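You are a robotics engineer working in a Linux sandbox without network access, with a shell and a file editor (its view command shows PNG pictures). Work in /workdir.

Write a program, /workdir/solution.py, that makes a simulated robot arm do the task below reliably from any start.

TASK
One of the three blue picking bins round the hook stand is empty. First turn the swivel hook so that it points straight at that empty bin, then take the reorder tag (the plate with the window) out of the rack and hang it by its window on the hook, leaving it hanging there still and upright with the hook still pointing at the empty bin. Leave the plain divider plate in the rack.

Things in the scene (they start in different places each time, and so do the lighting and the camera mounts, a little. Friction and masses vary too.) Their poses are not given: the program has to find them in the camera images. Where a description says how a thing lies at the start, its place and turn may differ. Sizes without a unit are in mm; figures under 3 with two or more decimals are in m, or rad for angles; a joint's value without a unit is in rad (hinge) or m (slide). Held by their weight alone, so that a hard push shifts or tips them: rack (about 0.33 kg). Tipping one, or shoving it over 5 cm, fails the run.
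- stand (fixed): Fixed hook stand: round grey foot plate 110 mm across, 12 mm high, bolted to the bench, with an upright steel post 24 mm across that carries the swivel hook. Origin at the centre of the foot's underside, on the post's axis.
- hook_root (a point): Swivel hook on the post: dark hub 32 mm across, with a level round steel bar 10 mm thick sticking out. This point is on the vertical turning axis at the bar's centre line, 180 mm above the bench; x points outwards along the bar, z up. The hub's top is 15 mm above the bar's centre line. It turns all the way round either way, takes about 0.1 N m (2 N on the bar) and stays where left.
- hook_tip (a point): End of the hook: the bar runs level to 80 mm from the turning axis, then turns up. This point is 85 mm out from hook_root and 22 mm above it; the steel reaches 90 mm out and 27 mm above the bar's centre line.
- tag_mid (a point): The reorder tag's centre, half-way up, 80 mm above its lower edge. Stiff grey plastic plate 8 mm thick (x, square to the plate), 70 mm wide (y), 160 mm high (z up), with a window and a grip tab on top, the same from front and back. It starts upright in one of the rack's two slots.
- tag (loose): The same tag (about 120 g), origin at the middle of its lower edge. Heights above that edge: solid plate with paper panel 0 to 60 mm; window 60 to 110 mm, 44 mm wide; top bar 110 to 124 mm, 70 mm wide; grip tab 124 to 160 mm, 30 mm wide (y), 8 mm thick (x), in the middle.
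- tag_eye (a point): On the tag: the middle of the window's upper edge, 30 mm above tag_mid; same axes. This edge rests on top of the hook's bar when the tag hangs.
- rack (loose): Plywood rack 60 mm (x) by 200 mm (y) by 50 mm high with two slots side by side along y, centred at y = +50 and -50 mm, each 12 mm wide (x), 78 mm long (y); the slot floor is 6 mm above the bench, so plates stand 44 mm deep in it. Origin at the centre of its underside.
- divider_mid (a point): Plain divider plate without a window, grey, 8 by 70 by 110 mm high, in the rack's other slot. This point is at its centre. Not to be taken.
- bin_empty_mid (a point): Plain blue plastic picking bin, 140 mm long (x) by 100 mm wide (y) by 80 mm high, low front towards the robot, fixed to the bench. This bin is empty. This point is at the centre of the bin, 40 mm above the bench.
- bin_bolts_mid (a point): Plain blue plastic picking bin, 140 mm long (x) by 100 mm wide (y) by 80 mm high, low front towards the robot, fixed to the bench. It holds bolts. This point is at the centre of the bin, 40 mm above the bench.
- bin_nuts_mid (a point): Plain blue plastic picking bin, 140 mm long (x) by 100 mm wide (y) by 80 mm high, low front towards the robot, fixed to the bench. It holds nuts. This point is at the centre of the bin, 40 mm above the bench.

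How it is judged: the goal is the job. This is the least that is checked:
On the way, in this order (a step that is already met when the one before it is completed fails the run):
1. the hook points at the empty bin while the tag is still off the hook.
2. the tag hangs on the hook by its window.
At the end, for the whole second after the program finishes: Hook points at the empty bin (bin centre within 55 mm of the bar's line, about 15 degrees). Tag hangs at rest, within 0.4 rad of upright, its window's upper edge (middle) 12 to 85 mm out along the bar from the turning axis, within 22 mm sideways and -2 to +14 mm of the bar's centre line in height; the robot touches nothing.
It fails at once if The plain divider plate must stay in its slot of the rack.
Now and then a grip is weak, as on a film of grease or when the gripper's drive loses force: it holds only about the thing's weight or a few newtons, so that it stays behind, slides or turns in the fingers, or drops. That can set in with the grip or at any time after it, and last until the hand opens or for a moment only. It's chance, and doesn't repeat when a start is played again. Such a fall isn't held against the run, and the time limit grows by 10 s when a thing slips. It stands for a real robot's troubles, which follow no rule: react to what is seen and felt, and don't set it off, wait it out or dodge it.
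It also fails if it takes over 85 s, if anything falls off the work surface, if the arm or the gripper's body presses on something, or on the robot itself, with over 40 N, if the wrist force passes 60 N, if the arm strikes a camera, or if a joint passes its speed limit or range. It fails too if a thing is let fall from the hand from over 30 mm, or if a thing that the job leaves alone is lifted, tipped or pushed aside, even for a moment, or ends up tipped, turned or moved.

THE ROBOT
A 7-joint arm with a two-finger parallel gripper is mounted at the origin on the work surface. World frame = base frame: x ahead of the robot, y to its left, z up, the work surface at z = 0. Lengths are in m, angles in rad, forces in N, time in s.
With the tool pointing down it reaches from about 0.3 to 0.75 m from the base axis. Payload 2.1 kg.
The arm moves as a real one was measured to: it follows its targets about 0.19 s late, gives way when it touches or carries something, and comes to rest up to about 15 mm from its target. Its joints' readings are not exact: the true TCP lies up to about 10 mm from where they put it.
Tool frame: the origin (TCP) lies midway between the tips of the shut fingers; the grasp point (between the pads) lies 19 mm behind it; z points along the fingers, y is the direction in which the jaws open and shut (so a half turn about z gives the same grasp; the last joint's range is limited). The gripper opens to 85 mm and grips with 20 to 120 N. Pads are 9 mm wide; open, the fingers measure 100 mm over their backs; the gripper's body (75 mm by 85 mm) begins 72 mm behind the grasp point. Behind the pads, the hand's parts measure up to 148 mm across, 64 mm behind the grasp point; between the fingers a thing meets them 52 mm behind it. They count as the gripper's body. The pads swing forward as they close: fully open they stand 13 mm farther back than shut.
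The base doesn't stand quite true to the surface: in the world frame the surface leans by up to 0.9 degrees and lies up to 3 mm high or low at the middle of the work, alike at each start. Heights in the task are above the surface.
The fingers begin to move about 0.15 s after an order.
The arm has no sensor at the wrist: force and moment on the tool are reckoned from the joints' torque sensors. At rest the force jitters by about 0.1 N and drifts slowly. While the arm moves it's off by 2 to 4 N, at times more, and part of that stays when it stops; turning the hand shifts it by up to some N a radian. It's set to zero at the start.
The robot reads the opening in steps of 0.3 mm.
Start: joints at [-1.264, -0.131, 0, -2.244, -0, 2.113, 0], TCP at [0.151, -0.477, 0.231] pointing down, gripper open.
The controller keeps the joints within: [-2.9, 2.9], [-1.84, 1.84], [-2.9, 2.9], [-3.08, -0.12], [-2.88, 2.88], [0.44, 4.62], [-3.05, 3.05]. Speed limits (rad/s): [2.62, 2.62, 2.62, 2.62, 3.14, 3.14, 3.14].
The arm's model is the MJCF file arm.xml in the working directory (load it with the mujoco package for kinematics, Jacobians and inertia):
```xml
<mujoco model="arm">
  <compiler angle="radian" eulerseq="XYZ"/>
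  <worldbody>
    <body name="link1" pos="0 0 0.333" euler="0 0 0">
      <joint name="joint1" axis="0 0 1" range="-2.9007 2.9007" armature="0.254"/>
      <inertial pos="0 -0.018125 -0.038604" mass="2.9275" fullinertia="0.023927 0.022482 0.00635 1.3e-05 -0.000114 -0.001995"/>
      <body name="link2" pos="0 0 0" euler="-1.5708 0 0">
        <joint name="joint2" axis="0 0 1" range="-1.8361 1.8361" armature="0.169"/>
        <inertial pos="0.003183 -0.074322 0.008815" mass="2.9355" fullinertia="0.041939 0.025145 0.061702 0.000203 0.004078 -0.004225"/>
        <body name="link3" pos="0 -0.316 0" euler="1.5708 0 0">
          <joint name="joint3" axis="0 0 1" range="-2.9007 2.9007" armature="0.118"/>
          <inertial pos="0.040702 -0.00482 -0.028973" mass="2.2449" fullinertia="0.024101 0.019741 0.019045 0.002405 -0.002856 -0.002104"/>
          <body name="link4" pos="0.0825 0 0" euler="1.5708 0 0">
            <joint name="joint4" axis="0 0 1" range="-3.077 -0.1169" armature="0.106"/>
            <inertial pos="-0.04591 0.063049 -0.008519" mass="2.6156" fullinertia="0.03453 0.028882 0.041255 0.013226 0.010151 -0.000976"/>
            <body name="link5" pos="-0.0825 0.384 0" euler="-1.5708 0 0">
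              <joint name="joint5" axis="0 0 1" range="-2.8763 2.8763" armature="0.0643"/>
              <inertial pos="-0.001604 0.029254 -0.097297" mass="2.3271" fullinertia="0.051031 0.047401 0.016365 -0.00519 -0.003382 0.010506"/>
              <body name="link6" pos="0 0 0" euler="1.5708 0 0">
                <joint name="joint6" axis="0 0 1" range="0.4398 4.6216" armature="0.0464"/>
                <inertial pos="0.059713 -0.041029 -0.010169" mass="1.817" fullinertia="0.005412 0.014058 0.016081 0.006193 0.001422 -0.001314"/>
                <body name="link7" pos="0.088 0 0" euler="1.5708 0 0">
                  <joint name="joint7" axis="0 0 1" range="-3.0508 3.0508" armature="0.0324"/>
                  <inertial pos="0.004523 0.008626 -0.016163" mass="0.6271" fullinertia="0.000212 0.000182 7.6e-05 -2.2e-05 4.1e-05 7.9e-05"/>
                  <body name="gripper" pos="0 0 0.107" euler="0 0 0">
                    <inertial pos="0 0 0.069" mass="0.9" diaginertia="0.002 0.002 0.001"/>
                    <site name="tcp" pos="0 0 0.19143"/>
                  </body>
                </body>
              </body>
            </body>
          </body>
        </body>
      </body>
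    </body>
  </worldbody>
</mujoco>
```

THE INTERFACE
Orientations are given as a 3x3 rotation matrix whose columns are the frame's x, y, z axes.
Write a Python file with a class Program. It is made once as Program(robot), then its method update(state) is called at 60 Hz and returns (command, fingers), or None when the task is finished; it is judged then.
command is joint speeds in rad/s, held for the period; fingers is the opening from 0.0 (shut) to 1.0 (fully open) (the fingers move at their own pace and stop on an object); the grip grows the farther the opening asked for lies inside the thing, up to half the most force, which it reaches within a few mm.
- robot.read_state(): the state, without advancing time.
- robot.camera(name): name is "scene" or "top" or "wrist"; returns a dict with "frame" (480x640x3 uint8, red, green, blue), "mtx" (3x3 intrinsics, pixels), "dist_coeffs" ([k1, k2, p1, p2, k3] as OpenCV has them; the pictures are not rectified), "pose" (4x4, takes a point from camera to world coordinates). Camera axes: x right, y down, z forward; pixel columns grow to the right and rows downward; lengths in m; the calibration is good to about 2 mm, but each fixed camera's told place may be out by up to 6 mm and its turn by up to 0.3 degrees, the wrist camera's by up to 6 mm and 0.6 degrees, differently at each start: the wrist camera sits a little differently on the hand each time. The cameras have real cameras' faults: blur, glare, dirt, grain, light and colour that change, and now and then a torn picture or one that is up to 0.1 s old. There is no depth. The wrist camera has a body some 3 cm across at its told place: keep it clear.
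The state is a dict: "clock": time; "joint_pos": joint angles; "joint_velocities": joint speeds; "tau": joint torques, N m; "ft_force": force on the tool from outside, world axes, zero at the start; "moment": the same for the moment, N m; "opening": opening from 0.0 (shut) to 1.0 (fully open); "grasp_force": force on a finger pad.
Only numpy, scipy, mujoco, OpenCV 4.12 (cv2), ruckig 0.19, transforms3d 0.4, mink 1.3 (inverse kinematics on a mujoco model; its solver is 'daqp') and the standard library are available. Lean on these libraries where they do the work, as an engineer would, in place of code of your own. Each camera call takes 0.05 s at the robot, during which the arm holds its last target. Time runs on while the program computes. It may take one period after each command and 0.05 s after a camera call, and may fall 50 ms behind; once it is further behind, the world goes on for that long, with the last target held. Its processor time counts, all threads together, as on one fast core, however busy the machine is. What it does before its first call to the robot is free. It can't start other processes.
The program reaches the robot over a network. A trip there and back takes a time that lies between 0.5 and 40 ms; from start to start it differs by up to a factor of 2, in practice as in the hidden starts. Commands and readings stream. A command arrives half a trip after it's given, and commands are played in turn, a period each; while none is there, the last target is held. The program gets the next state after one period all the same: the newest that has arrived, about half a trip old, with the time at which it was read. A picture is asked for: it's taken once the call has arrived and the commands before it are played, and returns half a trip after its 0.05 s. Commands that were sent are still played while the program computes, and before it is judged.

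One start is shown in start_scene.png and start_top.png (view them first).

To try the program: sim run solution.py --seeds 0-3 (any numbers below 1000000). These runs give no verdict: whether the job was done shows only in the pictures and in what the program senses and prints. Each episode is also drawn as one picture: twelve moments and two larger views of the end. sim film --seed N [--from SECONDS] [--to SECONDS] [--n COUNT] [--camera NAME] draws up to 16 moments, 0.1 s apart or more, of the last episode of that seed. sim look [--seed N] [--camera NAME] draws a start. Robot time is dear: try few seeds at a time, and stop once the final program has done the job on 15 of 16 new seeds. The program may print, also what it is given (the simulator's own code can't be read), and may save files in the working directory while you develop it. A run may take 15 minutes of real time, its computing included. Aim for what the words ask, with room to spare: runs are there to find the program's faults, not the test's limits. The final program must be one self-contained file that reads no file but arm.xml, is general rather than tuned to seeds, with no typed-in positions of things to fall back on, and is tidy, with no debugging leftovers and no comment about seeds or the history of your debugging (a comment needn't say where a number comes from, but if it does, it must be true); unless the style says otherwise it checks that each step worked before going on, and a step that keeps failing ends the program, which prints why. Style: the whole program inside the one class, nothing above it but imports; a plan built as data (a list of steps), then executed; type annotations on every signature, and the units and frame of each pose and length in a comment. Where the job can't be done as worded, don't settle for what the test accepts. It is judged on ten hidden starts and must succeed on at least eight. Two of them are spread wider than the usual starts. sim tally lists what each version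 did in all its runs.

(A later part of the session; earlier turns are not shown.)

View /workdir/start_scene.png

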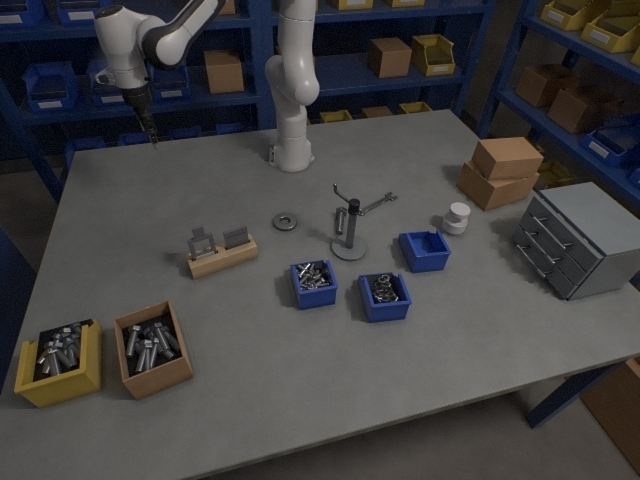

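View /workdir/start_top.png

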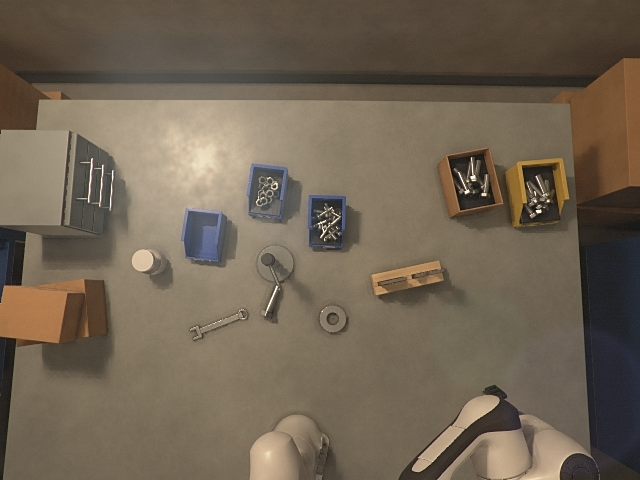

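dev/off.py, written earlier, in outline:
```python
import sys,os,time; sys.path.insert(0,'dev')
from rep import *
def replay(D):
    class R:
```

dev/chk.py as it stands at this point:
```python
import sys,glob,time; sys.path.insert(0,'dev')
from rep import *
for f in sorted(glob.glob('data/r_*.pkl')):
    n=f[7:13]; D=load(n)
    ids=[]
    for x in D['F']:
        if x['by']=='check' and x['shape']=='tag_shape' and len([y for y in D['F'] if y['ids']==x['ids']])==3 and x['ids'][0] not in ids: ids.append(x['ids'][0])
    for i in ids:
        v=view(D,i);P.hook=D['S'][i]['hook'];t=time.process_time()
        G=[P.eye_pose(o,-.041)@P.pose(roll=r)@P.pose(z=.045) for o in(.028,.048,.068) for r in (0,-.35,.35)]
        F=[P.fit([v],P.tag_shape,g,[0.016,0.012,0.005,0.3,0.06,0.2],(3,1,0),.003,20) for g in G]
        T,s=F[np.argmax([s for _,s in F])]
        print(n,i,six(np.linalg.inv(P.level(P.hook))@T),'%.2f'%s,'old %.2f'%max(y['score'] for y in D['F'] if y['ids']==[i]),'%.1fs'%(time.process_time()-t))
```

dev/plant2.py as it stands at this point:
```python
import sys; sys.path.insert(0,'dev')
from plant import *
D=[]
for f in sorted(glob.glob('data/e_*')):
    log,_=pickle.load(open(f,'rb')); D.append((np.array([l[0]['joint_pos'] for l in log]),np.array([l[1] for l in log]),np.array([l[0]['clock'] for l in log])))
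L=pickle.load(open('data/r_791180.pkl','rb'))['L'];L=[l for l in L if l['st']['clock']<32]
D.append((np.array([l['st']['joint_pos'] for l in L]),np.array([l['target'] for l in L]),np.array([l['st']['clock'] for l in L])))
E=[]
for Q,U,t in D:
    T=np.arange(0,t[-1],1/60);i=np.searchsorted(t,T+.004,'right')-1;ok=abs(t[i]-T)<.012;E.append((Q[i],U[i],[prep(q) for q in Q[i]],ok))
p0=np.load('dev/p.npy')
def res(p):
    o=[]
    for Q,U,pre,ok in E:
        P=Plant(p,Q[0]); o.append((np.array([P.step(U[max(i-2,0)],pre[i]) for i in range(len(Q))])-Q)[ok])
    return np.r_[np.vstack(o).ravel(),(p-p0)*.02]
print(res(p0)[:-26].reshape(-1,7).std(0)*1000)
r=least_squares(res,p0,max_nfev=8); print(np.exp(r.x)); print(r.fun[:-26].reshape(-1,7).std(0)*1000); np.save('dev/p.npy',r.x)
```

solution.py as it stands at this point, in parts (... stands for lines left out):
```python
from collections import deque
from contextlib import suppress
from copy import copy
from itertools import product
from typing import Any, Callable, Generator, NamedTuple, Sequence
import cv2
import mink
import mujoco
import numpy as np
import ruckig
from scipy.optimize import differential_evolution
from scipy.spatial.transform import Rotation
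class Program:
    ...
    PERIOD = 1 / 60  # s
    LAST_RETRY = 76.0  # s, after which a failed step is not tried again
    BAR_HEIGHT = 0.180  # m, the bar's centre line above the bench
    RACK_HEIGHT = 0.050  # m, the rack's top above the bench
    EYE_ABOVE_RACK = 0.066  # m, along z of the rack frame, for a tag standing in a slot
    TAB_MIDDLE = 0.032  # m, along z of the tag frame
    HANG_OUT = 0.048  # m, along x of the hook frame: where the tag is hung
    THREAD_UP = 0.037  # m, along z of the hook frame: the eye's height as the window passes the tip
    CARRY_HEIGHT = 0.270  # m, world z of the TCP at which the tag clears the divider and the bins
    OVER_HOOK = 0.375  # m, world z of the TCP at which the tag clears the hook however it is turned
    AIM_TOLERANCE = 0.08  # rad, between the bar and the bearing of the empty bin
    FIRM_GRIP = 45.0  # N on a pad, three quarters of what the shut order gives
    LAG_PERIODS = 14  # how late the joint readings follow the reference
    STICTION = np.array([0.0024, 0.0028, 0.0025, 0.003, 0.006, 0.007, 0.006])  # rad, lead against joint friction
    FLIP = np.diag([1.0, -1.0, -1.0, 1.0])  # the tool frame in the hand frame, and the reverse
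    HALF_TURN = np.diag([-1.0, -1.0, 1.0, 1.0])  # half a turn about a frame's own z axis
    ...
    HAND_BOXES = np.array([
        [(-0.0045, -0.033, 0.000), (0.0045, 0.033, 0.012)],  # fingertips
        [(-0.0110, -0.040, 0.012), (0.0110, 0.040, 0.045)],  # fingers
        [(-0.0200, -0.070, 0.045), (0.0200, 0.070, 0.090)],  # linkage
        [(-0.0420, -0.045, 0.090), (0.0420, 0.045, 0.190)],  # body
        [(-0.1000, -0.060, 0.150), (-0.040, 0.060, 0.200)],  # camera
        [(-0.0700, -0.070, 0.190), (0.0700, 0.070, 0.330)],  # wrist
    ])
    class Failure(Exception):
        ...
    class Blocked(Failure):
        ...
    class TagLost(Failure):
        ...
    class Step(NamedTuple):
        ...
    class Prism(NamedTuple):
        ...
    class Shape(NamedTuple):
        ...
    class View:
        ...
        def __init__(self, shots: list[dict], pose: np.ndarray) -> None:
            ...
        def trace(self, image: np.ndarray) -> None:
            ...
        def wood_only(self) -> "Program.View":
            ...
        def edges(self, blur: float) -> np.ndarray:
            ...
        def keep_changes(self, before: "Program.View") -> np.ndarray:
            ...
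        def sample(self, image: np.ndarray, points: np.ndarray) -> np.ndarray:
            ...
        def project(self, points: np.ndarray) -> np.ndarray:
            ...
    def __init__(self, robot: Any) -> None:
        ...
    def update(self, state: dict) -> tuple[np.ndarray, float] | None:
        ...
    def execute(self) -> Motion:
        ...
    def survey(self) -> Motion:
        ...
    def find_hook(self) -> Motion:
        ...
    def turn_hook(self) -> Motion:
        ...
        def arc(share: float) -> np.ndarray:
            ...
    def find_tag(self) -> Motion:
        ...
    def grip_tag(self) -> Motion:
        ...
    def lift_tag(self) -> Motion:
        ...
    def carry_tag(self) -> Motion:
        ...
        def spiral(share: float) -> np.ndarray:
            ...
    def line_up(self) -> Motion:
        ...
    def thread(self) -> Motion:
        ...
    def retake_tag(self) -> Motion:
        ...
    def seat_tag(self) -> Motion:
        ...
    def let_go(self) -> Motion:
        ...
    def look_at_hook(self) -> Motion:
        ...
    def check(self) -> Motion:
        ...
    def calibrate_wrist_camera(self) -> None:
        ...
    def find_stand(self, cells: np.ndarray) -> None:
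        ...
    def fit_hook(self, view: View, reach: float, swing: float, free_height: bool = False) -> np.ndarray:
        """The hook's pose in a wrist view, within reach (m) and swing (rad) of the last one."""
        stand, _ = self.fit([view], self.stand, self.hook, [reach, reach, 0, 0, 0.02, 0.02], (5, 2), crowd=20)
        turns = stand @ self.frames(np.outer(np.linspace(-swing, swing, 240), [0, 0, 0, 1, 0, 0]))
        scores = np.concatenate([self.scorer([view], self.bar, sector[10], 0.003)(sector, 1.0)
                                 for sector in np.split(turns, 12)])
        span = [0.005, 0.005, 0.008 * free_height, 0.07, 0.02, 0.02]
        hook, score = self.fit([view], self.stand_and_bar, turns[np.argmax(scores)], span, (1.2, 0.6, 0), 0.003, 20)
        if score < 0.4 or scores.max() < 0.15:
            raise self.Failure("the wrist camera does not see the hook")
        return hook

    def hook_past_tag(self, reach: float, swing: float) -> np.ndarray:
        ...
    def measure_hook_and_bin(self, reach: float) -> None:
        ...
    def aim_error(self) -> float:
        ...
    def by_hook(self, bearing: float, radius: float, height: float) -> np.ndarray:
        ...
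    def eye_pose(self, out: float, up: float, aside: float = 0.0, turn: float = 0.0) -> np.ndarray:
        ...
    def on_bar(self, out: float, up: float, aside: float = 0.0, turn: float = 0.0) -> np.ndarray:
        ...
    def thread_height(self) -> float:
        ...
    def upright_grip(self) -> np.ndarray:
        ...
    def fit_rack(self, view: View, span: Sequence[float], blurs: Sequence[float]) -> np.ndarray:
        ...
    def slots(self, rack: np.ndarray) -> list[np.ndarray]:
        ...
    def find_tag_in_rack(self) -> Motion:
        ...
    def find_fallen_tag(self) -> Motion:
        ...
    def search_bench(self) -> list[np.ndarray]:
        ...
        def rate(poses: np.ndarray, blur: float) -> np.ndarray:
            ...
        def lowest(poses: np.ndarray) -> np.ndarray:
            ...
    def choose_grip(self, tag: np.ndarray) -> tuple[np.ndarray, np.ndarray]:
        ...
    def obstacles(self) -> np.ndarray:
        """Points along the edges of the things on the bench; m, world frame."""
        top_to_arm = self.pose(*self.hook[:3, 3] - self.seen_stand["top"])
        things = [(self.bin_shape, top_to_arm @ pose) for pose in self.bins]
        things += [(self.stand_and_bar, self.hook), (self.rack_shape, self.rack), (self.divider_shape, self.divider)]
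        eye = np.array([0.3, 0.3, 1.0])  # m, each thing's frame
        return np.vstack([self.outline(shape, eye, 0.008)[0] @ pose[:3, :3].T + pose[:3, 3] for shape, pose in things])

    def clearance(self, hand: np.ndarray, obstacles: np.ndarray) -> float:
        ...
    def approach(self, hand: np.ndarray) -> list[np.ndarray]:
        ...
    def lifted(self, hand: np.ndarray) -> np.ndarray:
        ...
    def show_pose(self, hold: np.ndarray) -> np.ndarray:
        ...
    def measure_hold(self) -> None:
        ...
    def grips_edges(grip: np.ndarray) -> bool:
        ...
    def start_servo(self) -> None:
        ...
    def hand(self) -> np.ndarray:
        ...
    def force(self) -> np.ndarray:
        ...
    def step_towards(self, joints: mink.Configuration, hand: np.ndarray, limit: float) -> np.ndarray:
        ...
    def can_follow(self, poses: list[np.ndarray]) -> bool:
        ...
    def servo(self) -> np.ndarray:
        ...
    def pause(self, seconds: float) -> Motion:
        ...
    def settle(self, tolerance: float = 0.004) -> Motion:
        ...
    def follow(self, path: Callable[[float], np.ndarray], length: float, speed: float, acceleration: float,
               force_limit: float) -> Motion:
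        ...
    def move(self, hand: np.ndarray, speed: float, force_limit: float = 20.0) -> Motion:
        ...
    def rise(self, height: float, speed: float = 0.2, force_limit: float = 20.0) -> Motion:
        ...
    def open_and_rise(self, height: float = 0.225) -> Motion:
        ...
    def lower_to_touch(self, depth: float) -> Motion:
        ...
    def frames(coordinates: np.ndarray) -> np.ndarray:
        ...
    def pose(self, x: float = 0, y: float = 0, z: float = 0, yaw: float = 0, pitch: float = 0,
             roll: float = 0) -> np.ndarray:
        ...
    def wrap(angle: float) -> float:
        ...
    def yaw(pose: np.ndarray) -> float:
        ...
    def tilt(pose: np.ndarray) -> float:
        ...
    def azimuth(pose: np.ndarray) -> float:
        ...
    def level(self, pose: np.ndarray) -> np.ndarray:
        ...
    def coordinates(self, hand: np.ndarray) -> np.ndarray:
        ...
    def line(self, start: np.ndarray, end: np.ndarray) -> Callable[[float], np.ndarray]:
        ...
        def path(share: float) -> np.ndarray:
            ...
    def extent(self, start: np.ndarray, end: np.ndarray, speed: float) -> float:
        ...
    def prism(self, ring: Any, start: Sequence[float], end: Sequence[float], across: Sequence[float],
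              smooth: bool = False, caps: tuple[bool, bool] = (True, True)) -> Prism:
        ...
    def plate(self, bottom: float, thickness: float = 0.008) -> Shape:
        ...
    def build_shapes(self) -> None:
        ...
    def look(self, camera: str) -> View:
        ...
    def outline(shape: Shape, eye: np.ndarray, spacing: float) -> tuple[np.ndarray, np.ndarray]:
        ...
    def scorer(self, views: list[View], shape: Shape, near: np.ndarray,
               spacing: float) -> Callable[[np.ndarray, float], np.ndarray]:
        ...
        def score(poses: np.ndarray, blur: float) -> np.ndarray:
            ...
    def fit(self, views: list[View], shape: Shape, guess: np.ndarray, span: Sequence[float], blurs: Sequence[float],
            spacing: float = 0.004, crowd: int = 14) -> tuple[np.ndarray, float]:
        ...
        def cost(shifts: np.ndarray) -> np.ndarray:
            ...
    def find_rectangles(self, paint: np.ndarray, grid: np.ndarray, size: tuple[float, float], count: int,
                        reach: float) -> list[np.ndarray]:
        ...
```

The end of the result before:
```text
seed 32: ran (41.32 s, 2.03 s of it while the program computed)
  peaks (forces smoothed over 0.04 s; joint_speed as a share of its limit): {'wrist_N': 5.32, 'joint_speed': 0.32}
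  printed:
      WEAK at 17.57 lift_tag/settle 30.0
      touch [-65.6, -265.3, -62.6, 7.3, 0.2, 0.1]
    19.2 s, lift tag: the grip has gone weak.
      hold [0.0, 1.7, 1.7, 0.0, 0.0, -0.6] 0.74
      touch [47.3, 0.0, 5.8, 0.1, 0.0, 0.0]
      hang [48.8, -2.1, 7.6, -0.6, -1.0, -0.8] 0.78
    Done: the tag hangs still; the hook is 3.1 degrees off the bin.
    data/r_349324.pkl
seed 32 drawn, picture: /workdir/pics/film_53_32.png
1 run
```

```bash
cd /workdir && sed -n 1,60p solution.py; sed -n 136,480p solution.py
```

```bash
cd /workdir && python - <<'E'
import ast,re
src=open('solution.py').read();t=ast.parse(src)
print([type(n).__name__ for n in t.body])
for n in ast.walk(t):
    if isinstance(n,ast.FunctionDef):
        miss=[a.arg for a in n.args.args if a.annotation is None and a.arg!='self']
        if miss or n.returns is None: print('annot',n.name,miss)
        if ast.get_docstring(n) is None: print('nodoc',n.name,end='; ')
        if len(re.findall(r'\b'+n.name+r'\b',src))<2: print('unused',n.name)
    if isinstance(n,ast.Lambda): print('lambda',n.lineno)
print()
for a in set(re.findall(r'self\.(\w+)',src))|set(re.findall(r'^    ([A-Z_]+) =',src,re.M)):
    if len(re.findall(r'\b'+a+r'\b',src))<2: print('once',a)
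print(re.findall(r'.*seed.*',src))
E
python -m pyflakes solution.py 2>&1 | head
```

```text
from collections import deque
from contextlib import suppress
from copy import copy
from itertools import product
from typing import Any, Callable, Generator, NamedTuple, Sequence

import cv2
import mink
import mujoco
import numpy as np
import ruckig
from scipy.optimize import differential_evolution
from scipy.spatial.transform import Rotation


class Program:
    """Turns the swivel hook to the empty bin, then hangs the reorder tag on it.

    The fixed cameras find things roughly; the wrist camera measures them by fitting their outlines.

    Lengths are in m, angles in rad, forces in N and times in s. A pose is a 4x4 matrix, in the world
    frame unless its comment names another. The frames of things are:
      hand: at the TCP, y along the jaws' travel, z from the fingertips back to the wrist
      hook: at hook_root, x along the bar, z up
      tag:  at tag_eye, x square to the plate, z towards the grip tab
      rack: at the middle of its top face, y along the slots, z up
      bin:  at the middle of its underside, x from the low front to the back, z up
    """

    # A motion yields joint speeds (rad/s), one set for each control period.
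    Motion = Generator[np.ndarray, None, Any]

    PERIOD = 1 / 60  # s
    LAST_RETRY = 76.0  # s, after which a failed step is not tried again
    BAR_HEIGHT = 0.180  # m, the bar's centre line above the bench
    RACK_HEIGHT = 0.050  # m, the rack's top above the bench
    EYE_ABOVE_RACK = 0.066  # m, along z of the rack frame, for a tag standing in a slot
    TAB_MIDDLE = 0.032  # m, along z of the tag frame
    HANG_OUT = 0.048  # m, along x of the hook frame: where the tag is hung
    THREAD_UP = 0.037  # m, along z of the hook frame: the eye's height as the window passes the tip
    CARRY_HEIGHT = 0.270  # m, world z of the TCP at which the tag clears the divider and the bins
    OVER_HOOK = 0.375  # m, world z of the TCP at which the tag clears the hook however it is turned
    AIM_TOLERANCE = 0.08  # rad, between the bar and the bearing of the empty bin
    FIRM_GRIP = 45.0  # N on a pad, three quarters of what the shut order gives
    LAG_PERIODS = 14  # how late the joint readings follow the reference
    STICTION = np.array([0.0024, 0.0028, 0.0025, 0.003, 0.006, 0.007, 0.006])  # rad, lead against joint friction
    FLIP = np.diag([1.0, -1.0, -1.0, 1.0])  # the tool frame in the hand frame, and the reverse
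    HALF_TURN = np.diag([-1.0, -1.0, 1.0, 1.0])  # half a turn about a frame's own z axis
    # Boxes round the part-open hand as (lowest corner, highest corner); m, hand frame.
    HAND_BOXES = np.array([
        [(-0.0045, -0.033, 0.000), (0.0045, 0.033, 0.012)],  # fingertips
        [(-0.0110, -0.040, 0.012), (0.0110, 0.040, 0.045)],  # fingers
        [(-0.0200, -0.070, 0.045), (0.0200, 0.070, 0.090)],  # linkage
        [(-0.0420, -0.045, 0.090), (0.0420, 0.045, 0.190)],  # body
        [(-0.1000, -0.060, 0.150), (-0.040, 0.060, 0.200)],  # camera
        [(-0.0700, -0.070, 0.190), (0.0700, 0.070, 0.330)],  # wrist
    ])

    class Failure(Exception):
        """A step did not work; the message says why."""
            return (rays[..., :2] / rays[..., 2:]).astype(np.float32)

    def __init__(self, robot: Any) -> None:
        self.robot = robot
        model = mujoco.MjModel.from_xml_path("arm.xml")
        self.reference = mink.Configuration(model)  # the joint angles that the arm is to follow
        self.scratch = mink.Configuration(model)
        self.reach_task = mink.FrameTask("tcp", "site", 1.0, 0.3, lm_damping=1e-3)
        self.elbow_task = mink.PostureTask(model, cost=np.array([0, 0, 0.02, 0, 0, 0, 0]) + 1e-4)
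        self.limits = [mink.ConfigurationLimit(model, min_distance_from_limits=0.12)]
        self.rng = np.random.default_rng(0)
        self.build_shapes()

        self.state = {}
        self.fingers = 1.0
        self.forces = deque(maxlen=5)  # N, world axes

        # What the steps find out.
        self.mount = np.eye(4)  # the wrist camera's true pose; m, its told frame
        self.first_views = {}  # the fixed cameras' pictures of the untouched scene
        self.seen_stand = {}  # where each fixed camera alone puts hook_root; m, world frame
        self.hook = self.rack = self.tag = self.divider = None  # poses; m, world frame
        self.hook_heights = []  # m, world z
        self.bins = []  # poses as the top camera has them; m, world frame
        self.bin_from_hook = None  # the empty bin's pose; m, world axes from the top camera's hook_root
        self.aim = 0.0  # the empty bin's bearing from the hook; rad about world z
        self.hand_yaw = 0.0  # the hand's yaw at the hook; rad about world z
        self.grip = None  # the hand's pose for gripping; m, tag frame
        self.upright = True  # whether the tag is taken upright and from straight above
        self.hold = None  # the tag's pose while it is held; m, hand frame
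        self.held_opening = 0.0
        self.left_at = None  # the tag's pose as it last left the fingers; m, world frame
        self.push_errors = {-1.0: 0.0, 1.0: 0.0}  # rad by which pushes fell short, for each sense of turning
        self.thread_misses = 0

        self.plan = [
            self.Step("survey", self.survey, 3, "survey"),
            self.Step("find hook", self.find_hook, 3, "find hook"),
            self.Step("turn hook", self.turn_hook, 4, "find hook"),
            self.Step("find tag", self.find_tag, 4, "find tag", "look at hook"),
            self.Step("grip tag", self.grip_tag, 4, "find tag"),
            self.Step("lift tag", self.lift_tag, 4, "find tag"),
            self.Step("carry tag", self.carry_tag, 3, "carry tag"),
            self.Step("line up", self.line_up, 4, "line up", "look at hook"),
            self.Step("thread", self.thread, 4, "line up", "look at hook"),
            self.Step("retake tag", self.retake_tag, 2, "look at hook", "look at hook"),
            self.Step("seat tag", self.seat_tag, 3, "seat tag", "look at hook"),
            self.Step("let go", self.let_go, 2, "look at hook"),
            self.Step("look at hook", self.look_at_hook, 3, "look at hook"),
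            self.Step("check", self.check, 4, "retake tag", "turn hook"),
        ]
        self.run = self.execute()

    def update(self, state: dict) -> tuple[np.ndarray, float] | None:
        self.state = state
        self.forces.append(state["ft_force"])
        speeds = next(self.run, None)
        return None if speeds is None else (speeds, self.fingers)

    def execute(self) -> Motion:
        """Works through the plan, going back where a step fails."""
        self.start_servo()
        names = [step.name for step in self.plan]
        failures = dict.fromkeys(names, 0)
        index = 0
        while index < len(self.plan):
            step = self.plan[index]
            try:
                yield from step.action()
                index += 1
            except self.Failure as failure:
                failures[step.name] += 1
                print(f"{self.state['clock']:.1f} s, {step.name}: {failure}.")
                if failures[step.name] >= step.tries:
                    print(f"Giving up: the step '{step.name}' keeps failing.")
                    return
                if self.state["clock"] > self.LAST_RETRY:
                    print("Giving up: there is no time for another try.")
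                    return
                index = names.index(step.on_loss if isinstance(failure, self.TagLost) else step.on_failure)
        print(f"Done: the tag hangs still; the hook is {np.degrees(abs(self.aim_error())):.1f} degrees off the bin.")

    # ------------------------------------------------------------------ steps

    def survey(self) -> Motion:
        """Calibrates the wrist camera and finds the bins, the rack and the stand with the fixed cameras."""
        yield from self.pause(0.05)
        self.mount, self.seen_stand = np.eye(4), {}
        self.calibrate_wrist_camera()
        self.first_views = {name: self.look(name) for name in ("top", "scene")}
        top = self.first_views["top"]

        # A map of the bench in 5 mm cells at about the height of the bins' and the rack's tops; m, world frame.
        x, y = np.mgrid[0.1:1.05:0.005, -0.8:0.8:0.005]
        grid = np.dstack([x, y, np.full_like(x, 0.055)])
        colour = top.sample(top.log, grid)
        tint = colour[..., 2] - colour[..., 0]
        tint -= np.median(tint)
        blue, wood = np.clip(tint / 0.35, 0, 1), np.clip(-tint / 0.25, 0, 1)

        self.bins = self.find_rectangles(blue, grid, (0.14, 0.10), 3, 0.98)
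        bareness = [blue[np.linalg.norm(grid[..., :2] - pose[:2, 3], axis=2) < 0.03].mean() for pose in self.bins]
        if np.diff(np.sort(bareness))[-1] < 0.15:
            raise self.Failure("no bin looks emptier than the others")
        empty_bin = self.bins[np.argmax(bareness)]
        self.rack = self.pose(z=self.RACK_HEIGHT) @ self.find_rectangles(wood, grid, (0.06, 0.20), 1, 0.8)[0]
        self.rack = self.fit_rack(top, [0.008, 0.008, 0, 0.15, 0, 0], (1.5,))
        self.find_stand(grid[..., :2])

        # The bin is kept relative to the stand, so that the top camera's own error cancels.
        self.bin_from_hook = self.pose(*-self.seen_stand["top"]) @ empty_bin
        self.aim = self.azimuth(self.bin_from_hook)
        # Jaws along the finished bar, and the last joint near the middle of its range.
        self.hand_yaw = self.azimuth(self.hook) + self.wrap(2 * (self.aim + np.pi / 2 - self.azimuth(self.hook))) / 2

    def find_hook(self) -> Motion:
        """Measures the hook and the empty bin's bearing from above."""
        yield from self.open_and_rise()
        yield from self.move(self.by_hook(self.aim, 0.02, 0.09) @ self.pose(x=0.02), 0.45)
        yield from self.settle()
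        self.measure_hook_and_bin(0.03)

    def turn_hook(self) -> Motion:
        """Pushes the bar round with the side of the shut fingers, then looks where it points."""
        if abs(self.aim_error()) < self.AIM_TOLERANCE:
            return
        radius, depth = 0.055, -0.018  # m, the TCP's place beside the bar in the hook frame
        sense = np.sign(self.aim_error())
        # m from the TCP to the bar's centre line in a push; less on the camera's side of the fingers.
        gap = 0.013 + 0.0015 * sense * np.sin(self.hand_yaw - self.aim)
        start = self.yaw(self.hook) - sense * np.arcsin(0.032 / radius)
        end = self.yaw(self.hook) + self.aim_error() - sense * np.arcsin(gap / radius) + self.push_errors[sense]

        def arc(share: float) -> np.ndarray:
            return self.by_hook(start + share * (end - start), radius, depth)

        self.fingers = 0.0
        yield from self.move(self.by_hook(start, radius, 0.045), 0.25)
        yield from self.settle()
        yield from self.move(arc(0.0), 0.1, 8.0)
        yield from self.follow(arc, abs(end - start) * radius, 0.07, 0.12, 12.0)
        yield from self.settle()
        yield from self.move(self.by_hook(end - sense * 0.2, radius, depth), 0.15)
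        yield from self.rise(self.hook[2, 3] + 0.045)
        self.fingers = 1.0
        yield from self.move(self.by_hook(self.aim, 0.06, 0.07), 0.2)
        yield from self.settle()
        self.measure_hook_and_bin(0.008)
        if abs(self.aim_error()) >= self.AIM_TOLERANCE:
            self.push_errors[sense] += np.clip(self.aim_error(), -0.15, 0.15)
            raise self.Failure(f"the hook is {np.degrees(self.aim_error()):.0f} degrees off the empty bin")

    def find_tag(self) -> Motion:
        """Measures the tag, chooses the grip and brings the hand to just short of it."""
        yield from self.open_and_rise()
        if self.left_at is None or np.linalg.norm((self.left_at - self.rack)[:2, 3]) < 0.1:
            self.upright = yield from self.find_tag_in_rack()
            if self.upright:
                return
        if self.left_at is None:
            raise self.Failure("the tag is in neither slot of the rack")
        self.upright = False
        yield from self.find_fallen_tag()

    def grip_tag(self) -> Motion:
        """Closes the fingers on the grip tab and checks the opening and the force."""
        hand = self.tag @ self.grip
        width = 0.030 if self.grips_edges(self.grip) else 0.008  # m, the tab between the pads
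        self.fingers = (width + 0.026) / 0.085
        if hand[2, 3] > 0.012:
            yield from self.move(hand, 0.1, 8.0)
        else:
            yield from self.move(self.pose(z=0.012) @ hand, 0.1, 8.0)
            yield from self.settle(0.002)
            yield from self.lower_to_touch(0.022)
            self.goal[2, 3] += 0.002
        yield from self.settle(0.0015)
        self.fingers = 0.0
        yield from self.pause(0.6)
        if abs(self.state["opening"] * 0.085 - width) > 0.005:
            raise self.Failure("the fingers did not close on the tab")
        if self.state["grasp_force"] < self.FIRM_GRIP:
            raise self.Failure("the grip is weak")
        # The jaws square the tag and centre it between them; only its place along the pads is carried over.
        shift = (np.linalg.inv(hand) @ self.hand())[:3, 3] * (1, 0, 1)  # m, hand frame
        self.hold = np.linalg.inv(self.grip @ self.pose(*shift))
        self.held_opening = self.state["opening"]
        self.thread_misses = 0

    def lift_tag(self) -> Motion:
        """Lifts the tag clear; sets it back if it catches, or if the grip gives way while it is barely up."""
        start = self.goal
        try:
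            for speeds in self.rise(self.CARRY_HEIGHT if self.upright else start[2, 3] + 0.04, 0.15, 10.0):
                yield speeds
                risen = self.goal[2, 3] - start[2, 3]  # m, world z
                if self.state["grasp_force"] < self.FIRM_GRIP and risen < 0.025:
                    yield from self.settle()
                    yield from self.lower_to_touch(risen)
                    raise self.Failure("the grip has gone weak")
            if not self.upright:
                yield from self.move(self.lifted(self.goal), 0.2, 10.0)
        except self.Blocked:
            yield from self.move(start, 0.08, 25.0)
            raise

    def carry_tag(self) -> Motion:
        """Brings the tag, upright, to in front of the hook."""
        start, end = self.goal, self.show_pose(self.hold)
        if not self.upright:
            yield from self.move(self.lifted(end), 0.22)
            return
        # A spiral round the stand, on the open side of the bench unless that is much longer; m, world x + iy.
        centre = complex(*self.hook[:2, 3])
        first, last = (complex(*pose[:2, 3]) - centre for pose in (start, end))
        sweep = np.angle(last) % (2 * np.pi) - np.angle(first) % (2 * np.pi)
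        if abs(sweep) > 3.7:
            sweep = self.wrap(sweep)
        shares = np.linspace(0, 1, 200)
        radii = abs(last) + (abs(first) - abs(last)) * (1 - shares) ** 2
        track = centre + radii * np.exp(1j * (np.angle(first) + sweep * shares ** 2))
        lengths = np.r_[0, np.cumsum(abs(np.diff(track)))]
        line = self.line(start, end)

        def spiral(share: float) -> np.ndarray:
            pose, spot = line(share), np.interp(share * lengths[-1], lengths, track)
            pose[:2, 3] = spot.real, spot.imag
            return pose

        yield from self.follow(spiral, max(lengths[-1], self.extent(start, end, 0.28)), 0.28, 0.6, 12.0)

    def line_up(self) -> Motion:
        """Looks whether the tag has slipped, and puts the window before the tip."""
        yield from self.move(self.show_pose(self.hold), 0.2, 12.0)
        yield from self.settle()
        self.measure_hold()
        yield from self.move(self.on_bar(0.107, self.thread_height()), 0.2, 8.0)
        yield from self.settle(0.002)

    def thread(self) -> Motion:
        """Passes the window over the tip; if the tag meets the hook, backs off and looks how that has turned."""
        height = self.thread_height()
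        try:
            yield from self.move(self.on_bar(self.HANG_OUT, height), 0.06, 5.0)
        except self.Blocked:
            self.thread_misses += 1
            yield from self.move(self.on_bar(0.115, height), 0.08)
            yield from self.move(self.on_bar(0.13, 0.07), 0.15)
            yield from self.settle()
            turn = self.wrap(self.yaw(self.hook_past_tag(0.008, 0.7)) - self.yaw(self.hook))
            if abs(turn) > self.AIM_TOLERANCE:
                self.hook = self.hook @ self.pose(yaw=turn)
            raise

    def retake_tag(self) -> Motion:
        """Grips a tag that hangs badly, so that it can be seated afresh."""
        if self.hold is None:
            self.grip, self.upright = self.upright_grip(), True
            yield from self.move(self.tag @ self.pose(z=0.07) @ self.grip, 0.25)
            yield from self.settle()
            yield from self.grip_tag()

    def seat_tag(self) -> Motion:
        """Centres the window on the bar, squares a knocked hook with it and lowers it onto the bar."""
        up = max(0.024, (self.goal @ self.hold - self.hook)[2, 3])  # m, the eye above the bar's centre line
        yield from self.move(self.on_bar(self.HANG_OUT, up), 0.08, 8.0)
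        yield from self.settle()
        self.hook = self.hook_past_tag(0.006, 0.5)
        error = self.aim_error()
        if abs(error) > 1.5 * self.AIM_TOLERANCE:
            # The window's side meets the bar 17 mm from the middle.
            yield from self.move(self.on_bar(self.HANG_OUT, up, 0.017 * np.sign(error), error), 0.04, 10.0)
            yield from self.settle(0.002)
            self.hook = self.hook @ self.pose(yaw=error)
            raise self.Failure(f"the hook had been knocked {np.degrees(error):.0f} degrees off the empty bin")
        yield from self.move(self.on_bar(self.HANG_OUT, up), 0.08, 8.0)
        # A weak grip lets the tag yield unfelt, so the last step judges whether it hangs.
        yield from self.lower_to_touch(up + 0.005)
        yield from self.settle()

    def let_go(self) -> Motion:
        """Opens slowly, so that the pads damp the tag's swing, and draws the fingers off the tab."""
        self.left_at, self.hold = self.hand() @ self.hold, None
        width = self.state["opening"]
        for opening in np.linspace(width, width + 0.06, 40):
            self.fingers = opening
            yield self.servo()
        self.fingers = width + 0.25
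        yield from self.pause(0.4)
        if self.state["opening"] < width + 0.1:
            raise self.Failure("the fingers did not open")
        yield from self.move(self.goal @ self.pose(z=0.07), 0.15)

    def look_at_hook(self) -> Motion:
        """Measures from above where the bar points now."""
        yield from self.open_and_rise(self.hook[2, 3] + 0.09)
        yield from self.move(self.by_hook(self.aim, self.HANG_OUT, 0.1) @ self.pose(x=0.01), 0.3)
        yield from self.settle()
        self.hook = self.fit_hook(self.look("wrist"), 0.01, 1.0)

    def check(self) -> Motion:
        """Watches from the side until the tag hangs upright and still on a hook that points at the bin."""
        yield from self.move(self.by_hook(self.yaw(self.hook), -0.05, 0.11) @ self.pose(x=0.02), 0.3)
        yield from self.settle()
        view = self.look("wrist")
        # A crooked tag has slid sideways, so that its centre of mass, 45 mm below the eye, is under the bar.
        guesses = [self.eye_pose(out, -0.041) @ self.pose(roll=roll) @ self.pose(z=0.045)
                   for out in (0.028, self.HANG_OUT, 0.068) for roll in (0.0, -0.35, 0.35)]
        fits = [self.fit([view], self.tag_shape, guess, [0.016, 0.012, 0.005, 0.3, 0.06, 0.2], (3, 1, 0), 0.003, 20)
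                for guess in guesses]
        self.tag, score = fits[np.argmax([score for _, score in fits])]
        if score < 0.45:
            raise self.TagLost("the tag is not on the hook")
        if self.tilt(self.tag) > 0.2:
            raise self.Failure("the tag hangs crooked")
        if abs(self.aim_error()) > 2 * self.AIM_TOLERANCE:
            raise self.Failure(f"the hook is {np.degrees(self.aim_error()):.0f} degrees off the empty bin")
        lower_edges = deque(maxlen=3)  # m, world frame
        for _ in range(20):
            lower_edges.append(self.tag @ [0, 0, -0.11, 1])
            if len(lower_edges) == 3 and np.ptp(lower_edges, axis=0).max() < 0.0015:
                return
            yield from self.pause(0.1)
            span = [0.002, 0.004, 0, 0.04, 0.04, 0.12]
            self.tag, _ = self.fit([self.look("wrist")], self.tag_shape, self.tag, span, (2, 0.6, 0), 0.003)
        raise self.Failure("the tag keeps swinging")

    # ------------------------------------------------------------------ the hook

    def calibrate_wrist_camera(self) -> None:
        """Finds the camera's true place on the hand from where it sees the open pads."""
        view = self.look("wrist")
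        view.pose = np.linalg.inv(self.hand()) @ view.pose  # m, hand frame
        fits = [self.fit([view], self.pads, np.eye(4), [0.009, 0.009, 0.009, 0, 0, 0], (blur, 0), 0.002, 50)
                for blur in (2, 1)]
        pads, score = fits[np.argmax([score for _, score in fits])]
        if score < 0.6:
            raise self.Failure("the wrist camera does not see the finger pads")
        self.mount = np.linalg.inv(view.pose) @ np.linalg.inv(pads) @ view.pose  # m, told camera frame

    def find_stand(self, cells: np.ndarray) -> None:
        """Searches the cells (m, world x and y) that the bins stand round."""
        spans = np.linalg.norm(cells[..., None, :] - [pose[:2, 3] for pose in self.bins], axis=-1)
        spots = cells[(spans.min(-1) > 0.10) & (spans.max(-1) < 0.36)]
        if not len(spots):
```

```text
['ImportFrom', 'ImportFrom', 'ImportFrom', 'ImportFrom', 'ImportFrom', 'Import', 'Import', 'Import', 'Import', 'Import', 'ImportFrom', 'ImportFrom', 'ClassDef']
nodoc __init__; nodoc update; nodoc start_servo; nodoc pause; nodoc wrap; nodoc level; nodoc __init__; nodoc arc; nodoc spiral; nodoc rate; nodoc lowest; nodoc path; nodoc score; nodoc cost; 
['                seed=self.rng, polish=False, x0=np.zeros(len(axes)), updating="deferred", vectorized=True)']
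```

```bash
cd /workdir && cat > dev/marg.py <<'E'
import sys,glob; sys.path.insert(0,'dev')
from off import *
from collections import defaultdict
S=defaultdict(list);dy=[];bare=[];resp=[]
for f in sorted(glob.glob('data/r_*.pkl')):
    n=f[7:13]; D=load(n)
    try: Q=replay(D)
    except Exception as e: print(n,e); continue
    top=Q.first_views['top']
    x,y=np.mgrid[0.1:1.05:0.005,-0.8:0.8:0.005];grid=np.dstack([x,y,np.full_like(x,.055)])
    c=top.sample(top.log,grid);t=c[...,2]-c[...,0];t-=np.median(t);blue,wood=np.clip(t/.35,0,1),np.clip(-t/.25,0,1)
    bare.append(np.sort([blue[np.linalg.norm(grid[...,:2]-p[:2,3],axis=2)<.03].mean() for p in Q.bins]).round(2).tolist())
    xx,yy=np.mgrid[-26:27,-26:27]*.005
    def R(paint,size,reach,k):
        rs=[]
        for yaw in np.radians(np.arange(-90,90,10)):
            al,ac=xx*np.cos(yaw)+yy*np.sin(yaw),yy*np.cos(yaw)-xx*np.sin(yaw);o=np.maximum(abs(al)-size[0]/2,abs(ac)-size[1]/2)
            rim,su=(o>-.02)&(o<0),(o>.008)&(o<.025);rs.append(cv2.filter2D(paint,-1,rim/rim.sum()-1.5*su/su.sum()))
        r=np.max(rs,0);r[np.hypot(x,y)>reach]=0;out=[]
        for _ in range(k):
            i,j=np.unravel_index(r.argmax(),r.shape);out.append(round(float(r[i,j]),2));r[np.linalg.norm(grid-grid[i,j],axis=2)<.1]=0
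        return out
    print(n,bare[-1],R(blue,(.14,.1),.98,4),R(wood,(.06,.2),.8,2))
    if not f.endswith(('791180.pkl','937535.pkl','241014.pkl')):
      for F in D['F']:
        cam=D['S'][F['ids'][0]]['cam'] if 0<=F['ids'][0]<len(D['S']) else '?'
        S[F['by'],F['shape'],cam].append(F['score'])
        if F['shape']=='stand_and_bar' and D['S'][F['ids'][0]]['by'] in('seat_tag','hook_past_tag'): dy.append(round(np.degrees(P.wrap(P.yaw(F['T'])-P.yaw(D['S'][F['ids'][0]]['hook']))),1))
for k,v in S.items(): print(k,len(v),np.sort(v)[:4].round(2),np.median(v).round(2))
print(np.array(dy))
E
OMP_NUM_THREADS=1 timeout 900 python dev/marg.py
```

```text
032527 [0.10999999940395355, 0.20999999344348907, 1.0] [0.57, 0.49, 0.49, 0.15] [0.94, 0.35]
074064 [0.07000000029802322, 0.18000000715255737, 1.0] [0.71, 0.5, 0.43, 0.17] [0.59, 0.35]
132238 [0.029999999329447746, 0.1899999976158142, 1.0] [0.73, 0.54, 0.44, 0.23] [0.91, 0.37]
147751 [0.019999999552965164, 0.029999999329447746, 1.0] [0.86, 0.54, 0.44, 0.2] [0.82, 0.37]
224075 [0.03999999910593033, 0.18000000715255737, 1.0] [0.69, 0.53, 0.35, 0.15] [0.86, 0.31]
226848 [0.07999999821186066, 0.2800000011920929, 1.0] [0.78, 0.58, 0.47, 0.17] [0.89, 0.36]
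241014 [0.029999999329447746, 0.03999999910593033, 1.0] [0.82, 0.45, 0.44, 0.3] [0.9, 0.33]
349324 [0.009999999776482582, 0.029999999329447746, 1.0] [0.77, 0.46, 0.42, 0.18] [0.84, 0.33]
374332 [0.10000000149011612, 0.1599999964237213, 1.0] [0.82, 0.48, 0.43, 0.17] [0.83, 0.33]
449850 [0.11999999731779099, 0.11999999731779099, 1.0] [0.86, 0.53, 0.5, 0.16] [0.9, 0.37]
460580 [0.009999999776482582, 0.10000000149011612, 1.0] [0.74, 0.5, 0.45, 0.18] [0.83, 0.34]
478318 [0.12999999523162842, 0.17000000178813934, 1.0] [0.68, 0.52, 0.5, 0.16] [0.91, 0.37]
494044 [0.11999999731779099, 0.2199999988079071, 1.0] [0.8, 0.53, 0.49, 0.14] [0.4, 0.33]
498884 [0.05000000074505806, 0.18000000715255737, 1.0] [0.86, 0.5, 0.45, 0.21] [0.88, 0.37]
536425 [0.07000000029802322, 0.23000000417232513, 1.0] [0.64, 0.49, 0.45, 0.19] [0.9, 0.37]
551410 [0.03999999910593033, 0.07999999821186066, 1.0] [0.74, 0.56, 0.5, 0.18] [0.9, 0.36]
586054 [0.07999999821186066, 0.10999999940395355, 1.0] [0.83, 0.56, 0.55, 0.16] [0.71, 0.36]
745598 [0.03999999910593033, 0.11999999731779099, 1.0] [0.62, 0.5, 0.46, 0.27] [0.87, 0.36]
780814 [0.09000000357627869, 0.2199999988079071, 1.0] [0.77, 0.47, 0.41, 0.16] [0.91, 0.36]
791180 [0.12999999523162842, 0.1599999964237213, 1.0] [0.61, 0.61, 0.5, 0.2] [0.89, 0.36]
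830746 [0.17000000178813934, 0.20999999344348907, 1.0] [0.73, 0.62, 0.5, 0.16] [0.71, 0.37]
858568 [0.18000000715255737, 0.1899999976158142, 1.0] [0.71, 0.6, 0.53, 0.13] [0.74, 0.35]
883452 [0.15000000596046448, 0.1599999964237213, 1.0] [0.79, 0.43, 0.37, 0.16] [0.86, 0.34]
889001 [0.07999999821186066, 0.18000000715255737, 1.0] [0.83, 0.58, 0.44, 0.18] [0.85, 0.35]
898911 [0.10000000149011612, 0.2199999988079071, 1.0] [0.82, 0.61, 0.51, 0.19] [0.85, 0.36]
904984 [0.17000000178813934, 0.23000000417232513, 1.0] [0.66, 0.52, 0.46, 0.16] [0.84, 0.36]
937535 [0.03999999910593033, 0.05999999865889549, 1.0] [0.69, 0.51, 0.44, 0.16] [0.89, 0.32]
967271 [0.11999999731779099, 0.11999999731779099, 1.0] [0.84, 0.48, 0.42, 0.16] [0.87, 0.36]
968651 [0.05000000074505806, 0.12999999523162842, 1.0] [0.88, 0.54, 0.44, 0.14] [0.84, 0.3]
968874 [0.009999999776482582, 0.1599999964237213, 1.0] [0.78, 0.5, 0.48, 0.19] [0.94, 0.36]
983792 [0.03999999910593033, 0.11999999731779099, 1.0] [0.83, 0.52, 0.47, 0.18] [0.81, 0.34]
988151 [0.03999999910593033, 0.10000000149011612, 1.0] [0.85, 0.49, 0.44, 0.16] [0.88, 0.33]
('calibrate_wrist_camera', 'pads', 'wrist') 48 [0.94 0.94 1.06 1.06] 1.11
('fit_rack', 'rack_silhouette', 'top') 22 [0.51 0.59 0.66 0.68] 0.75
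('fit_rack', 'rack_shape', 'top') 22 [1.04 1.1  1.2  1.2 ] 1.29
('find_stand', 'stand', 'top') 48 [0.42 0.45 0.47 0.5 ] 0.68
('find_stand', 'stand', 'scene') 24 [0.63 0.65 0.76 0.76] 0.91
('fit_hook', 'stand', 'wrist') 120 [0.28 0.31 0.32 0.32] 0.56
('fit_hook', 'stand_and_bar', 'wrist') 120 [0.38 0.39 0.4  0.4 ] 0.94
('measure_hook_and_bin', 'bin_shape', 'wrist') 60 [0.48 0.49 0.49 0.49] 0.58
('fit_rack', 'rack_silhouette', 'scene') 28 [0.73 0.75 0.75 0.76] 0.81
('fit_rack', 'rack_shape', 'scene') 28 [0.48 0.48 0.49 0.53] 0.65
('find_tag_in_rack', 'racked_tag', 'scene') 38 [0.31 0.31 0.31 0.32] 0.46
('fit_rack', 'rack_silhouette', 'wrist') 50 [0.49 0.5  0.53 0.53] 0.72
('fit_rack', 'rack_shape', 'wrist') 50 [0.94 0.97 1.01 1.1 ] 1.26
('find_tag_in_rack', 'racked_tag', 'wrist') 32 [0.72 0.74 0.75 0.76] 0.91
('measure_hold', 'tag_shape', 'scene') 25 [0.43 0.43 0.43 0.43] 0.62
('check', 'tag_shape', 'wrist') 124 [0.1  0.1  0.11 0.12] 0.7
('find_tag_in_rack', 'tag_head', 'scene') 18 [0.04 0.05 0.06 0.06] 0.32
('survey', 'pads', 'wrist') 5 [1.08 1.13 1.13 1.14] 1.13
('survey', 'stand', 'top') 10 [0.53 0.55 0.56 0.59] 0.68
('survey', 'stand', 'scene') 5 [0.72 0.72 0.77 0.82] 0.77
('sight_hook', 'stand', 'wrist') 21 [0.46 0.49 0.51 0.52] 0.55
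('sight_hook', 'stand_and_bar', 'wrist') 21 [0.77 0.77 0.8  0.81] 0.9
('find_tag_in_rack', 'rack_shape', 'wrist') 15 [0.8  0.86 0.86 0.98] 1.09
('find_tag_in_rack', 'tag_head', 'wrist') 12 [0.27 0.28 0.3  0.3 ] 0.43
('<genexpr>', 'tag_head', 'wrist') 4 [0.38 0.4  0.65 0.95] 0.52
('line_up', 'tag_shape', 'scene') 5 [0.61 0.68 0.68 0.68] 0.68
('find_fallen_tag', 'tag_shape', 'wrist') 46 [0.47 0.51 0.54 0.56] 0.6
[ -9.6  -0.1   0.2   0.1   0.1  -0.3   0.1  -0.3   0.1  -0.2   0.2  10.7
 -10.4   0.3  -0.3   1.9   0.    0.2   0.6]
```

```bash
cd /workdir && cat > dev/m2.py <<'E'
import sys,glob; sys.path.insert(0,'dev')
from off import *
ims=[]
for f in sorted(glob.glob('data/r_*.pkl')):
    n=f[7:13]; D=load(n)
    for F in D['F']:
        if F['shape']=='stand_and_bar' and 0<=F['ids'][0]<len(D['S']):
            S=D['S'][F['ids'][0]]
            d=np.degrees(P.wrap(P.yaw(F['T'])-P.yaw(S['hook']))) if S.get('hook') is not None else 0
            if F['score']<.65 or (S['by'] in('seat_tag','hook_past_tag') and abs(d)>3):
                print(n,S['by'],'%.1f'%S['t'],'d %.1f score %.2f'%(d,F['score']))
                if abs(d)>3 and S['by'] in('seat_tag','hook_past_tag'):
                    v=view(D,F['ids'][0]);im=img(v);draw(v,P.stand_and_bar,F['T'],im);ims.append(im)
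for n in ('494044','074064'):
    D=load(n);top=view(D,1)
    x,y=np.mgrid[0.1:1.05:0.005,-0.8:0.8:0.005];grid=np.dstack([x,y,np.full_like(x,.055)])
    c=top.sample(top.log,grid);t=c[...,2]-c[...,0];t-=np.median(t);wood=np.clip(-t/.25,0,1)
    ims.append(img(top));ims.append(cv2.resize(np.dstack([wood[::-1,::-1]*255]*3).astype(np.uint8),(640,480)))
tile(ims,4)
E
OMP_NUM_THREADS=1 timeout 900 python dev/m2.py
```

View /workdir/m1.png

```text
032527 line_up 21.6 d 9.8 score 0.47
032527 seat_tag 26.2 d -9.6 score 0.92
074064 line_up 21.1 d 16.9 score 0.38
074064 line_up 21.8 d 16.8 score 0.39
074064 line_up 22.6 d 16.8 score 0.40
074064 line_up 23.4 d 16.8 score 0.40
226848 line_up 20.7 d -2.2 score 0.62
241014 turn_hook 7.3 d -70.1 score 0.60
478318 line_up 20.7 d 1.5 score 0.61
551410 line_up 20.5 d -1.5 score 0.58
586054 line_up 20.1 d -11.1 score 0.61
586054 seat_tag 23.6 d 10.7 score 1.03
745598 line_up 22.1 d 11.2 score 0.54
745598 seat_tag 27.4 d -10.4 score 0.78
```

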